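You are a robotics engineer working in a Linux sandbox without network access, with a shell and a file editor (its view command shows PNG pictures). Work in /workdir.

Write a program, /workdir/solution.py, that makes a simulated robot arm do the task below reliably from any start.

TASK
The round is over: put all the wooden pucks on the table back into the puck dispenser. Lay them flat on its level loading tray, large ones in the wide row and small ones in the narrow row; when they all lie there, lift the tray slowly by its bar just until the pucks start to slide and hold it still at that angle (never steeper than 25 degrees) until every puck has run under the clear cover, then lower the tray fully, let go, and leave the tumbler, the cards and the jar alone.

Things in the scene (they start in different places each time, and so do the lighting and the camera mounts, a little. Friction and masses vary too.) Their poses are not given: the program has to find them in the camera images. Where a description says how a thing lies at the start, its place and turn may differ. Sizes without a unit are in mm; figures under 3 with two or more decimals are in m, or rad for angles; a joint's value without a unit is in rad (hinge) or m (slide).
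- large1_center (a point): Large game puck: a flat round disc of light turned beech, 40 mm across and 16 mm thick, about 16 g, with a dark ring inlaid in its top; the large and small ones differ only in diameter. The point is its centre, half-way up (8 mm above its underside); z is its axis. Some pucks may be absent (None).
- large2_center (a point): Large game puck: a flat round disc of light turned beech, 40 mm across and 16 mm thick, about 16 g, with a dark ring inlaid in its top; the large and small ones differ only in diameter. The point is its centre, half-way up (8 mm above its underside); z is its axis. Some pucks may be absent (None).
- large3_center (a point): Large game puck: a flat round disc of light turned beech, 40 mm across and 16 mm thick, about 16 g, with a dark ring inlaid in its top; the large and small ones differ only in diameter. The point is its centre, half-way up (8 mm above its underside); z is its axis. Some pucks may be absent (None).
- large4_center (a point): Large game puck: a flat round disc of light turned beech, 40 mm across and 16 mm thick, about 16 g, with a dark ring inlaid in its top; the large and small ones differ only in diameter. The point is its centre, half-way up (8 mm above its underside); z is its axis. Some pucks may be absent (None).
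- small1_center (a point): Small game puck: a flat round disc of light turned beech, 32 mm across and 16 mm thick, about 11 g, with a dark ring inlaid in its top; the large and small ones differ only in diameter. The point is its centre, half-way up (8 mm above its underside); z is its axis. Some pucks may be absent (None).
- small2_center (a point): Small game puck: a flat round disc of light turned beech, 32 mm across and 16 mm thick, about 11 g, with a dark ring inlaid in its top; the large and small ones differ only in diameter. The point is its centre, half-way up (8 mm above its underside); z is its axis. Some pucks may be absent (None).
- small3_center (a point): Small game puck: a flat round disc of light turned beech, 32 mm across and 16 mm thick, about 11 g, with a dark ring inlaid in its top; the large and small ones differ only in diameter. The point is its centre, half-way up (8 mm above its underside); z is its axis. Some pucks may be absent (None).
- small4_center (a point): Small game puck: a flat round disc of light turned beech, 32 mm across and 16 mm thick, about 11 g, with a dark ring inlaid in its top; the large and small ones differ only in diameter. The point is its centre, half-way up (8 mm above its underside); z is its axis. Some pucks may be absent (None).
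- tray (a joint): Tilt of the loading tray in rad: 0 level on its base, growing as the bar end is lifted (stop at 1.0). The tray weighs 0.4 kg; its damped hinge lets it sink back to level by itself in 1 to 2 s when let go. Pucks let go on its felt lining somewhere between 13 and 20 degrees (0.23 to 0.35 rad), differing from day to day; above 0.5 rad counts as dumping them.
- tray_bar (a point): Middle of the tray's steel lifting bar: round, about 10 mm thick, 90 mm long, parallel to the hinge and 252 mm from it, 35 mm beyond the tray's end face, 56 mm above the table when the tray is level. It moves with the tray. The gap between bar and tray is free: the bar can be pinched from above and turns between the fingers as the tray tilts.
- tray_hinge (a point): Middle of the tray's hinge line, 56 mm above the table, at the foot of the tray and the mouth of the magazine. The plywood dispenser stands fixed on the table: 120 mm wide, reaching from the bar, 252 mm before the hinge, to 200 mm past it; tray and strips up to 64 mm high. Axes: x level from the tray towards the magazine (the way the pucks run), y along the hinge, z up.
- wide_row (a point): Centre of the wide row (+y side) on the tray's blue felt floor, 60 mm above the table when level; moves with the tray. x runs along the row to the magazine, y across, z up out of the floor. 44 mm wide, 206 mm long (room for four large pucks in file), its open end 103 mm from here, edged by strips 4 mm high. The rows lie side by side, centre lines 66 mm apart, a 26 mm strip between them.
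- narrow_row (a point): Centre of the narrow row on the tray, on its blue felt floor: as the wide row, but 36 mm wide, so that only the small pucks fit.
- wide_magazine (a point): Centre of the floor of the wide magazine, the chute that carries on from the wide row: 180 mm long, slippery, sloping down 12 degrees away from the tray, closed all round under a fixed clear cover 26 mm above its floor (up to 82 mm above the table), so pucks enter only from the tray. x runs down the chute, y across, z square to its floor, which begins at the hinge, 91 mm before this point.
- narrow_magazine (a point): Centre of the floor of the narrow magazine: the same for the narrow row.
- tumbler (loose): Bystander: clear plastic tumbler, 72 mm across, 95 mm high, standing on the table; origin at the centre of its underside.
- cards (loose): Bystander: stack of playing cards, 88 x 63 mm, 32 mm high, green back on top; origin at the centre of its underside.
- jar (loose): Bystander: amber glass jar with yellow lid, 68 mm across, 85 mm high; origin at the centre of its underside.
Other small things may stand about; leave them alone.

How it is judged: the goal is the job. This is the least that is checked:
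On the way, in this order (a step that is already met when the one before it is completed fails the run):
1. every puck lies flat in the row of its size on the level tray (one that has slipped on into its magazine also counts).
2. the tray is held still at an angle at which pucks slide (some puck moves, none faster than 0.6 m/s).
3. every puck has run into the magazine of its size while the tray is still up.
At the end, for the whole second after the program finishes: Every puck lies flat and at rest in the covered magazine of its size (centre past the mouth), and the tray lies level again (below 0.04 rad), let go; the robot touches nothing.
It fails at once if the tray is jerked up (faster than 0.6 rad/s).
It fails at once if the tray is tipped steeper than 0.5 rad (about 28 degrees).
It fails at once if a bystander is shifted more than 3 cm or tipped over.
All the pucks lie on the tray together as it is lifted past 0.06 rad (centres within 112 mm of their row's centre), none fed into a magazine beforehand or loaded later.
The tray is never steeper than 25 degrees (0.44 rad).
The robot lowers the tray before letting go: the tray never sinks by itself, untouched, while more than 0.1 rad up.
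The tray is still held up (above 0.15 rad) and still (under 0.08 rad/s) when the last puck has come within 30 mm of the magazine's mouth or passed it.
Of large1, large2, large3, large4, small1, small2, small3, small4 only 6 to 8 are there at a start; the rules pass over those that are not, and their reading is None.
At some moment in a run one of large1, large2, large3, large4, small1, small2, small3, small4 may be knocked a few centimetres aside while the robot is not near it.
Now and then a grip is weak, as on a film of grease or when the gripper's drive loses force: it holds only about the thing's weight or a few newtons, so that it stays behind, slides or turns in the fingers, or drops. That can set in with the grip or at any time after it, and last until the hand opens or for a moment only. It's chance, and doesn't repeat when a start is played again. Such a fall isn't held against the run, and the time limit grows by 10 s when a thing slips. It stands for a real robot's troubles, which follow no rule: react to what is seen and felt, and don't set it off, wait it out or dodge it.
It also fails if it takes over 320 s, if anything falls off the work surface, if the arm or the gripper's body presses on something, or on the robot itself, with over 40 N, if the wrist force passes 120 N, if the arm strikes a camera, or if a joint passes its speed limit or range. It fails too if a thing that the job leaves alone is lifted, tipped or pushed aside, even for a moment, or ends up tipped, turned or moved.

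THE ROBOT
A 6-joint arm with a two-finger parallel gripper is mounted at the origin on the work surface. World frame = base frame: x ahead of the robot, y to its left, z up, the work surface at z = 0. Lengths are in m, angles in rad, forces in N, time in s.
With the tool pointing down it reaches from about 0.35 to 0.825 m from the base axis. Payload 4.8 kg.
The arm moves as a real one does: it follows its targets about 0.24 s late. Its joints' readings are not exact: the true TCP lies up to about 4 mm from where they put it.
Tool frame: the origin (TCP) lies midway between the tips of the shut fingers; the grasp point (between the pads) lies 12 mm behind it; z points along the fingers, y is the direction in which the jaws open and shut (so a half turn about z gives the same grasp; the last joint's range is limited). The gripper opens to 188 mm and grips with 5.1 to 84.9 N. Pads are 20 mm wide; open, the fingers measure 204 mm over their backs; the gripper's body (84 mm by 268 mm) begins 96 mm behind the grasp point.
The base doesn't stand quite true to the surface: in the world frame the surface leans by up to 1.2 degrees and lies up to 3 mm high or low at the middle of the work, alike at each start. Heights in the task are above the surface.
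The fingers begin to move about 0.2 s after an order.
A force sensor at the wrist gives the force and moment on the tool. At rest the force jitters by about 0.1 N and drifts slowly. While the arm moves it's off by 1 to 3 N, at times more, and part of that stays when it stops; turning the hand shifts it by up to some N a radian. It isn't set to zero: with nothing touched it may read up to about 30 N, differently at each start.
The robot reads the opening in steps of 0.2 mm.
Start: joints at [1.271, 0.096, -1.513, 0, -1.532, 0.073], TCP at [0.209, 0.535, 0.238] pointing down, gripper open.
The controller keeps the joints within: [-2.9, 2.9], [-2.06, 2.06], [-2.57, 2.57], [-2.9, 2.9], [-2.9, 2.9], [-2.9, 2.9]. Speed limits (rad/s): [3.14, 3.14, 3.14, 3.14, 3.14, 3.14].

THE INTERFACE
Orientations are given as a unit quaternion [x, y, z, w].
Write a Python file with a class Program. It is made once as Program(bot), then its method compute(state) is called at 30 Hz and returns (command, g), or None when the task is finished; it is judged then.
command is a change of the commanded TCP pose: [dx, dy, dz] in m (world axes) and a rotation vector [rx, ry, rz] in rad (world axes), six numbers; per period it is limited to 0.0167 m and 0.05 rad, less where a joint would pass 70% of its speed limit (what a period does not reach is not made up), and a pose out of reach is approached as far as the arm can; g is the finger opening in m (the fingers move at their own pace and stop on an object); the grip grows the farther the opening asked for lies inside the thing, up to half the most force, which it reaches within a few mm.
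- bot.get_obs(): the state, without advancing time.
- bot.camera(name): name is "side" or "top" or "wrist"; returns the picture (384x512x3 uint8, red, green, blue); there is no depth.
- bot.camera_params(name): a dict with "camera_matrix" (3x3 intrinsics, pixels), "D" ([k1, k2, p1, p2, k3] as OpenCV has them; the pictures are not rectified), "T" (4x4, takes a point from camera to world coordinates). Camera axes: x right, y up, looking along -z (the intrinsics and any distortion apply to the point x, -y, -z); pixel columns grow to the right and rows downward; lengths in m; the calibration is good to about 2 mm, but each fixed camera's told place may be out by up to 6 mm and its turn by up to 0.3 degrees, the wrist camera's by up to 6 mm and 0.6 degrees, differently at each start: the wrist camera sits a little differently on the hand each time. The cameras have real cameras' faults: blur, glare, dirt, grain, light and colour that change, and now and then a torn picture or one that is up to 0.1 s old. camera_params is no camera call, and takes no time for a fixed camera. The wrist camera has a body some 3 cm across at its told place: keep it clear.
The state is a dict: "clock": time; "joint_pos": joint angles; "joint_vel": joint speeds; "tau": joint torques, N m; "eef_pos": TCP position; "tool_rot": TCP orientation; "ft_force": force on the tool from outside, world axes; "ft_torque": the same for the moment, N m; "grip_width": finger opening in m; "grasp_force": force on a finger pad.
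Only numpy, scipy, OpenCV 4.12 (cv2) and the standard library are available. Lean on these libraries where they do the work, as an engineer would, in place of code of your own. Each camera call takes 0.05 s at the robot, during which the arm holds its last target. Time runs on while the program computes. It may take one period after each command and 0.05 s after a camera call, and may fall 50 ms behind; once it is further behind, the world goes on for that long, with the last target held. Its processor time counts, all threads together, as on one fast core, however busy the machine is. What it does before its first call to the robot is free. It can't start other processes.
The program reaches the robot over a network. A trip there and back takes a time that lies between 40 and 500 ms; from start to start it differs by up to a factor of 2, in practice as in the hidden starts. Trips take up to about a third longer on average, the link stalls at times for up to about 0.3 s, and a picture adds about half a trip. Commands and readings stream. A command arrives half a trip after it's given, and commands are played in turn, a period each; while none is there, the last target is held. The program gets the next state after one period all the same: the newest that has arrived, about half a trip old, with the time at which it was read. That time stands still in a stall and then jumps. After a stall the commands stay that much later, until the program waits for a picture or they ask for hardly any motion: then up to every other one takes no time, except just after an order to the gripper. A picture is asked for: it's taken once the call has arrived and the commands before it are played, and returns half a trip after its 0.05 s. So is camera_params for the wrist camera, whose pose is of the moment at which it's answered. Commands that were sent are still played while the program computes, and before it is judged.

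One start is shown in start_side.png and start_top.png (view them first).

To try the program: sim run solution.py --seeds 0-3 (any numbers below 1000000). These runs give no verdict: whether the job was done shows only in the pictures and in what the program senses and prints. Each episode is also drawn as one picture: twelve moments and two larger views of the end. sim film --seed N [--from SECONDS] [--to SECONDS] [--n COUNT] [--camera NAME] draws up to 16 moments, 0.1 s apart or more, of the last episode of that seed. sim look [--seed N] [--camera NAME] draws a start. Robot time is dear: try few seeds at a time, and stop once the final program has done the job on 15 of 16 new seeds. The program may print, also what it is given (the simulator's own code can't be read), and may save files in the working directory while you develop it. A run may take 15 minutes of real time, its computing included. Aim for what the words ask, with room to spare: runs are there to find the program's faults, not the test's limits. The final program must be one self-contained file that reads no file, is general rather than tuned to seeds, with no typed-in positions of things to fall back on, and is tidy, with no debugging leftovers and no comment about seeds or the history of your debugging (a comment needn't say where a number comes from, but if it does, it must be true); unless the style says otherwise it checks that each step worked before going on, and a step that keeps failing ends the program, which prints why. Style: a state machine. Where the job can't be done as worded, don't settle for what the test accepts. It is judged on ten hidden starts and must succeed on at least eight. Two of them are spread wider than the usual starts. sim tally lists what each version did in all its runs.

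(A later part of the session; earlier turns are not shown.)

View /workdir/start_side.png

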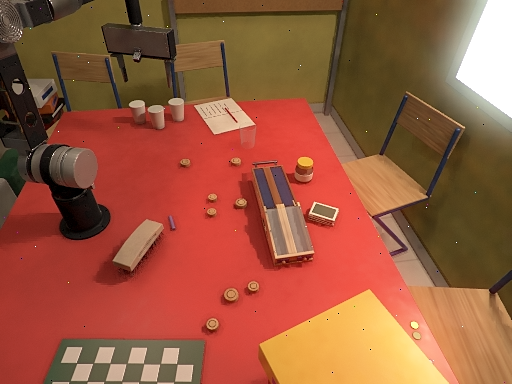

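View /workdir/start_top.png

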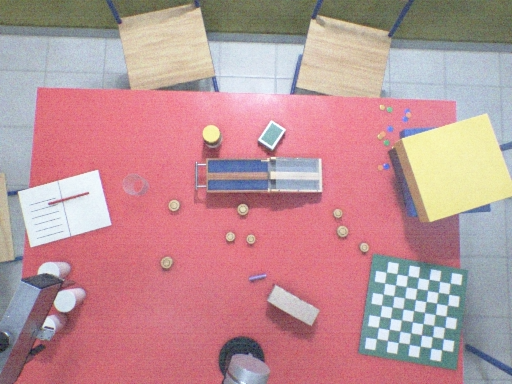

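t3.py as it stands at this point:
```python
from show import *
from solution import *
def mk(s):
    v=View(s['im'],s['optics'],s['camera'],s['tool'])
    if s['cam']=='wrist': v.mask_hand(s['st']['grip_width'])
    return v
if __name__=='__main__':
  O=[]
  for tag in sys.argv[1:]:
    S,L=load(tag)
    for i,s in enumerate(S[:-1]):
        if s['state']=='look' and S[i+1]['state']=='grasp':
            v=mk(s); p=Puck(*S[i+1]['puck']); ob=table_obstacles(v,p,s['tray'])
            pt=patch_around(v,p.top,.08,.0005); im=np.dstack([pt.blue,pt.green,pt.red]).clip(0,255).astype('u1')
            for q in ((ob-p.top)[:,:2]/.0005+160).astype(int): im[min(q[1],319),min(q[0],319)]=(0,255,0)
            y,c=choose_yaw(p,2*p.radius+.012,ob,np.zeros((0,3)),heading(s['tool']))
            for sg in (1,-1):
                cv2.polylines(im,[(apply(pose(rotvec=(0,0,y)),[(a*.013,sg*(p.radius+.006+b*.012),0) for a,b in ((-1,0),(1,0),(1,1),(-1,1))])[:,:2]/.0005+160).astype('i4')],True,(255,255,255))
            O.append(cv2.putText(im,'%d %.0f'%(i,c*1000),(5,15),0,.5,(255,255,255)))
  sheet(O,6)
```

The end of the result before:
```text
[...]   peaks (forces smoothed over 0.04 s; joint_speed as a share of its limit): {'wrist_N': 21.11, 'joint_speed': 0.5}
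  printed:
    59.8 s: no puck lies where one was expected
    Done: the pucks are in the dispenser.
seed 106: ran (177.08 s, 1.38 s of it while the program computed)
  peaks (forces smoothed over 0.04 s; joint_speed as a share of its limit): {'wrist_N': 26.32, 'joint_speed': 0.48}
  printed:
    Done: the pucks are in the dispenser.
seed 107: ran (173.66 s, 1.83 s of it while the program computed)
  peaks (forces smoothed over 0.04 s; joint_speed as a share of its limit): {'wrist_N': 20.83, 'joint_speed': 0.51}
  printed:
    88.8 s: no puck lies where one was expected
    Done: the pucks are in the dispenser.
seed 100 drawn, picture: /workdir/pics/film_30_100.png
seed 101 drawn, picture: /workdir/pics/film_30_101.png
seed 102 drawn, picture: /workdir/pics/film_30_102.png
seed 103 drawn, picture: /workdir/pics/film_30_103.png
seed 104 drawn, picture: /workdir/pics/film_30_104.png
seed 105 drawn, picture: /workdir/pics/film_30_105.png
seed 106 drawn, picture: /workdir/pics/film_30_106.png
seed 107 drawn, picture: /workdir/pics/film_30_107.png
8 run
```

```bash
cd /workdir; cat > chk.py <<'E'
import sys,glob,subprocess,cv2,numpy as np
rows=[]
for s in range(int(sys.argv[1]),int(sys.argv[2])+1):
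    f=cv2.imread(sorted(glob.glob(f'pics/film_*_{s}.png'),key=lambda p:int(p.split('_')[1]))[0])
    o=subprocess.run(['sim','look','--seed',str(s),'--camera','top'],capture_output=True,text=True).stdout.split()[-1]
    a=cv2.resize(cv2.imread(o),(600,450))[90:400]
    rows.append(np.hstack([cv2.putText(a.copy(),str(s),(5,25),0,.8,(0,0,0),2),f[675+90:675+400,600:],f[675:675+310,:600]]))
cv2.imwrite(sys.argv[3],np.vstack(rows))
E
python3 chk.py 100 103 m.png; python3 chk.py 104 107 m2.png
```

View /workdir/m.png

View /workdir/m2.png

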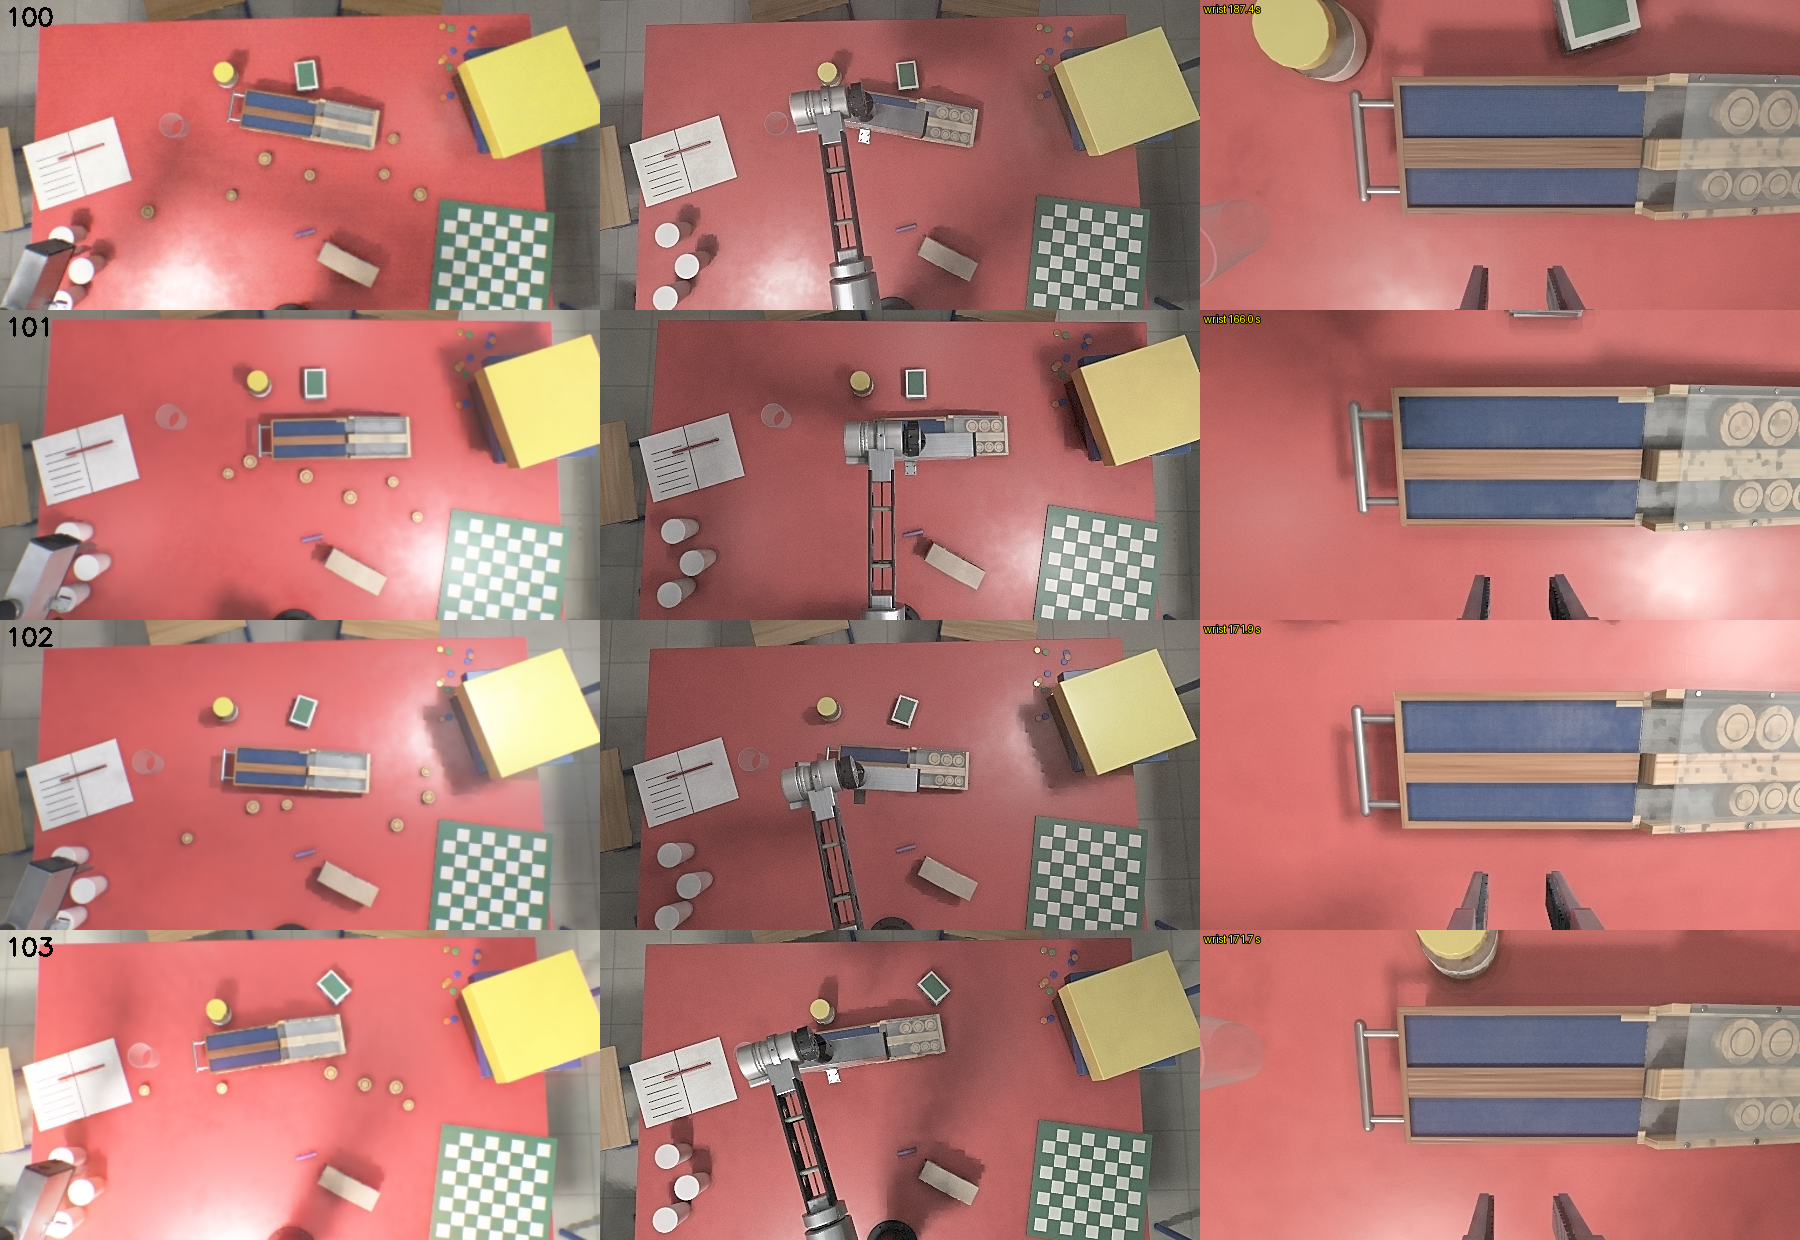

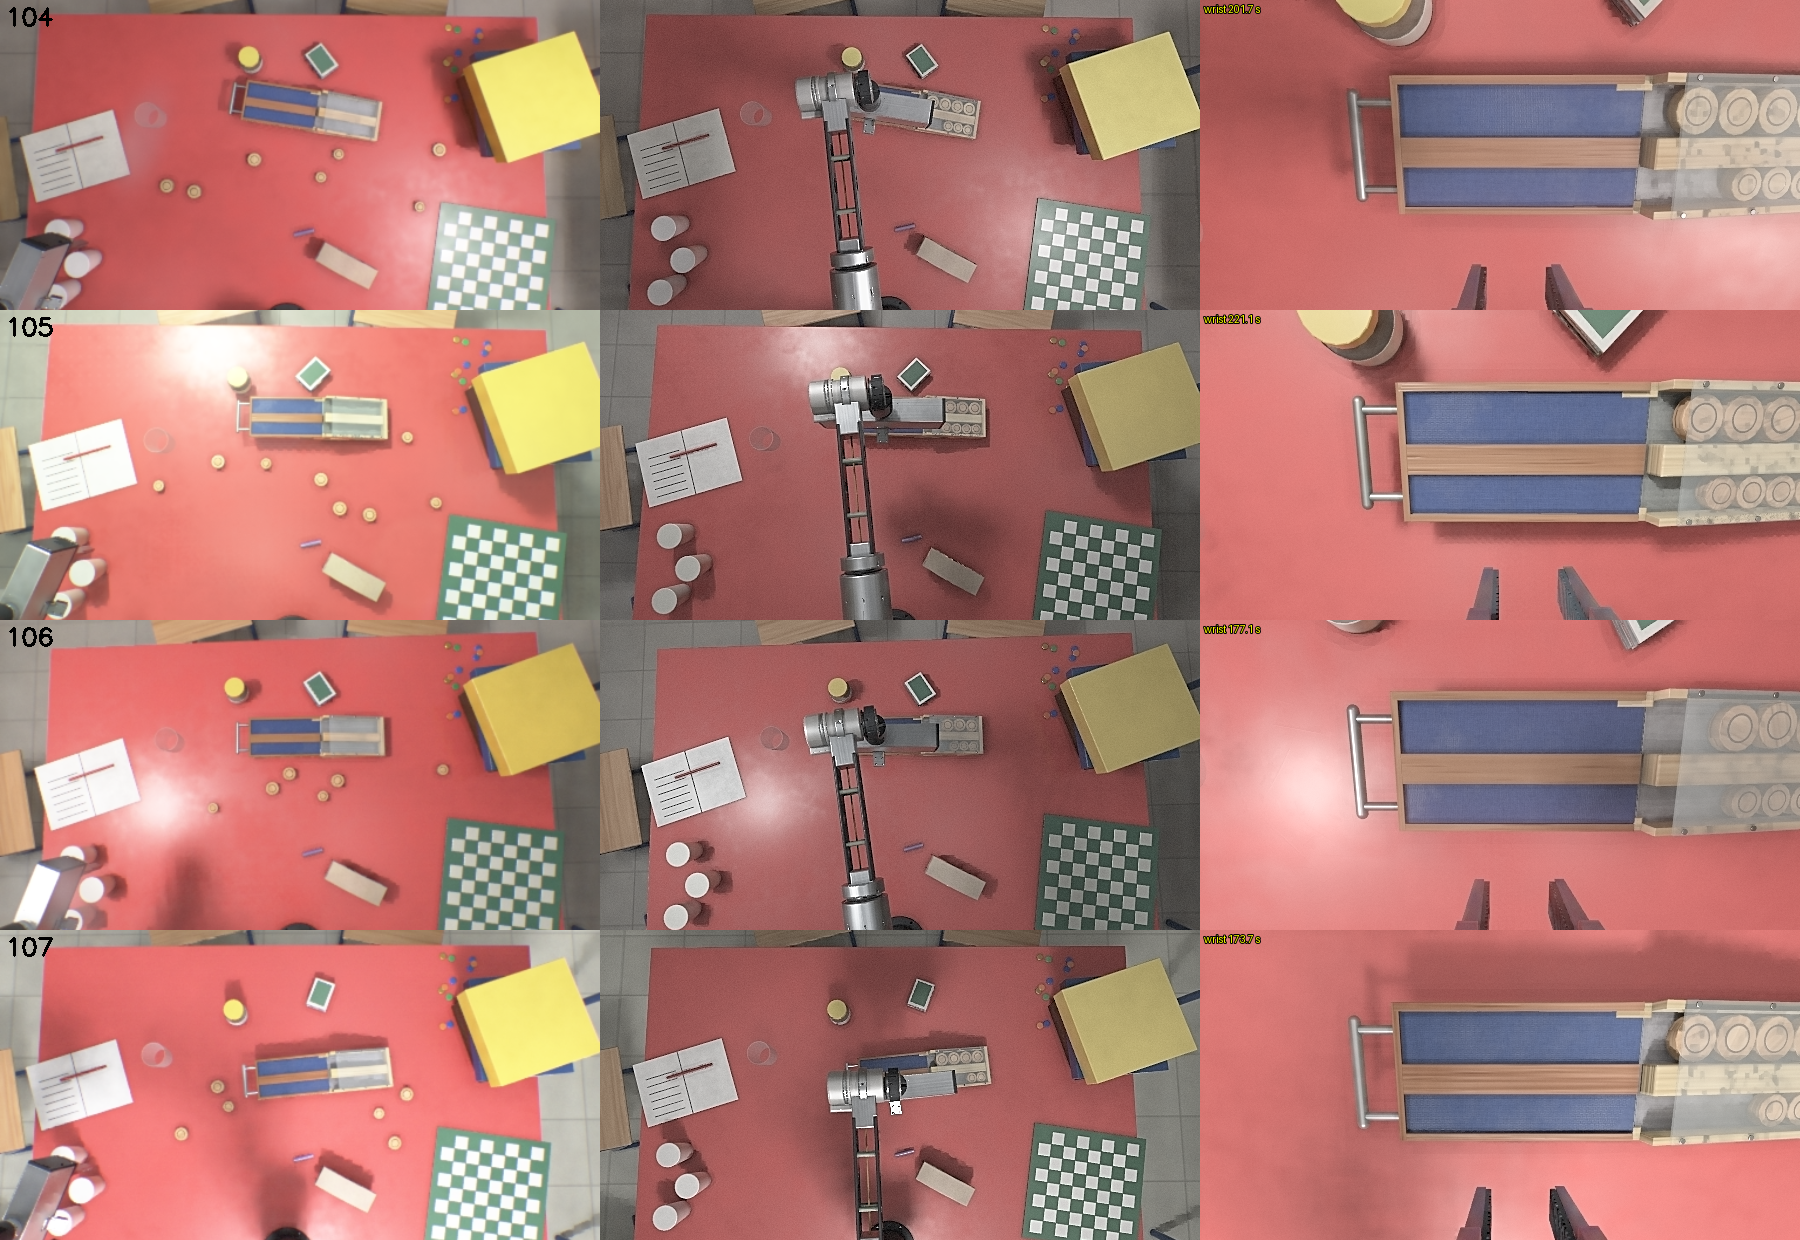

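```bash
cd /workdir; md5sum solution.py; sim run solution.py --seeds 108-115; python3 chk.py 108 111 m.png; python3 chk.py 112 115 m2.png
```

```bash
cd /workdir; python3 -c "
from t3 import *
for f in sorted(glob.glob('d/r*.pkl'))[1:]:
    S,L=pickle.load(open(f,'rb')); tr=S[-1]['tray']; R=[]
    for n,st,p,g,t in L:
        if n in('lift','hold','lower'):
            x,_,z=local(tr,st['eef_pos']+Rot.from_quat(st['tool_rot']).apply((0,0,-BAR_DEPTH))); R.append((st['clock'],np.arctan2(z,-x),['lift','hold','lower'].index(n),t))
    if not R: continue
    R=np.array(R); dt=R[3:,0]-R[:-3,0]; v=(R[3:,1]-R[:-3,1])/np.maximum(dt,.05); k=R[3:,2]; ok=dt<.6
    print(f[-8:-4],'max up %.3f stepping %.3f hold %.3f down %.3f maxtilt %.3f release %.3f'%(v[ok].max(),v[ok&(k==0)&(R[3:,3]>.181)].max(initial=0),abs(v[ok&(k==1)]).max(),v[ok].min(),R[:,1].max(),R[-1,1]))
"
```

View /workdir/m.png

View /workdir/m2.png

```text
37a47657ccb7d6734c9664bebe20bc75  solution.py
seed 108: ran (215.48 s, 2.22 s of it while the program computed)
  peaks (forces smoothed over 0.04 s; joint_speed as a share of its limit): {'wrist_N': 19.94, 'joint_speed': 0.5}
  printed:
    63.5 s: the puck slipped from the fingers
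    161.7 s: no puck lies where one was expected
    Done: the pucks are in the dispenser.
seed 109: ran (176.59 s, 1.72 s of it while the program computed)
  peaks (forces smoothed over 0.04 s; joint_speed as a share of its limit): {'wrist_N': 23.22, 'joint_speed': 0.49}
  printed:
    Done: the pucks are in the dispenser.
seed 110: ran (191.34 s, 1.19 s of it while the program computed)
  peaks (forces smoothed over 0.04 s; joint_speed as a share of its limit): {'wrist_N': 19.11, 'joint_speed': 0.49}
  printed:
    140.9 s: no puck lies where one was expected
    Done: the pucks are in the dispenser.
seed 111: ran (166.7 s, 1.72 s of it while the program computed)
  peaks (forces smoothed over 0.04 s; joint_speed as a share of its limit): {'wrist_N': 16.86, 'joint_speed': 0.5}
  printed:
    Done: the pucks are in the dispenser.
seed 112: ran (188.99 s, 1.37 s of it while the program computed)
  peaks (forces smoothed over 0.04 s; joint_speed as a share of its limit): {'wrist_N': 17.54, 'joint_speed': 0.48}
  printed:
    138.3 s: no puck lies where one was expected
    Done: the pucks are in the dispenser.
seed 113: ran (229.59 s, 9.19 s of it while the program computed)
  peaks (forces smoothed over 0.04 s; joint_speed as a share of its limit): {'wrist_N': 17.57, 'joint_speed': 0.45}
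  printed:
    166.8 s: no puck lies where one was expected
    170.3 s: no puck lies where one was expected
    176.5 s: no puck lies where one was expected
    182.6 s: no puck lies where one was expected
    184.6 s: no puck lies where one was expected
    190.8 s: no puck lies where one was expected
    197.5 s: no puck lies where one was expected
    199.3 s: no puck lies where one was expected
    205.5 s: no puck lies where one was expected
    211.8 s: no puck lies where one was expected
    215.4 s: no puck lies where one was expected
    221.7 s: no puck lies where one was expected
    227.9 s: no puck lies where one was expected
    Stopped in state look: no puck lies where one was expected (13 times)
seed 114: ran (190.86 s, 1.78 s of it while the program computed)
  peaks (forces smoothed over 0.04 s; joint_speed as a share of its limit): {'wrist_N': 20.08, 'joint_speed': 0.49}
  printed:
    120.2 s: no puck lies where one was expected
    Done: the pucks are in the dispenser.
seed 115: ran (203.08 s, 1.51 s of it while the program computed)
  peaks (forces smoothed over 0.04 s; joint_speed as a share of its limit): {'wrist_N': 19.72, 'joint_speed': 0.5}
  printed:
    62.2 s: the puck slipped from the fingers
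    94.3 s: no puck lies where one was expected
    Done: the pucks are in the dispenser.
seed 108 drawn, picture: /workdir/pics/film_38_108.png
seed 109 drawn, picture: /workdir/pics/film_38_109.png
seed 110 drawn, picture: /workdir/pics/film_38_110.png
seed 111 drawn, picture: /workdir/pics/film_38_111.png
seed 112 drawn, picture: /workdir/pics/film_38_112.png
seed 113 drawn, picture: /workdir/pics/film_38_113.png
seed 114 drawn, picture: /workdir/pics/film_38_114.png
seed 115 drawn, picture: /workdir/pics/film_38_115.png
8 run
```

```text
5458 max up 0.088 stepping 0.022 hold 0.007 down -0.263 maxtilt 0.225 release 0.012
5674 max up 0.089 stepping 0.025 hold 0.022 down -0.264 maxtilt 0.219 release 0.000
4343 max up 0.085 stepping 0.019 hold 0.012 down -0.239 maxtilt 0.189 release 0.007
3780 max up 0.097 stepping 0.024 hold 0.019 down -0.253 maxtilt 0.211 release 0.001
1779 max up 0.089 stepping 0.011 hold 0.008 down -0.192 maxtilt 0.187 release 0.005
2181 max up 0.090 stepping 0.025 hold 0.009 down -0.259 maxtilt 0.230 release 0.004
1257 max up 0.111 stepping 0.023 hold 0.010 down -0.243 maxtilt 0.210 release 0.004
7770 max up 0.088 stepping 0.023 hold 0.008 down -0.248 maxtilt 0.238 release 0.005
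3043 max up 0.114 stepping 0.024 hold 0.009 down -0.248 maxtilt 0.217 release 0.035
5911 max up 0.126 stepping 0.024 hold 0.021 down -0.263 maxtilt 0.241 release 0.038
8571 max up 0.130 stepping 0.000 hold 0.007 down -0.187 maxtilt 0.181 release 0.001
1539 max up 0.109 stepping 0.023 hold 0.020 down -0.254 maxtilt 0.250 release 0.052
3133 max up 0.130 stepping 0.023 hold 0.005 down -0.272 maxtilt 0.235 release 0.032
6876 max up 0.142 stepping 0.022 hold 0.009 down -0.266 maxtilt 0.229 release 0.012
```

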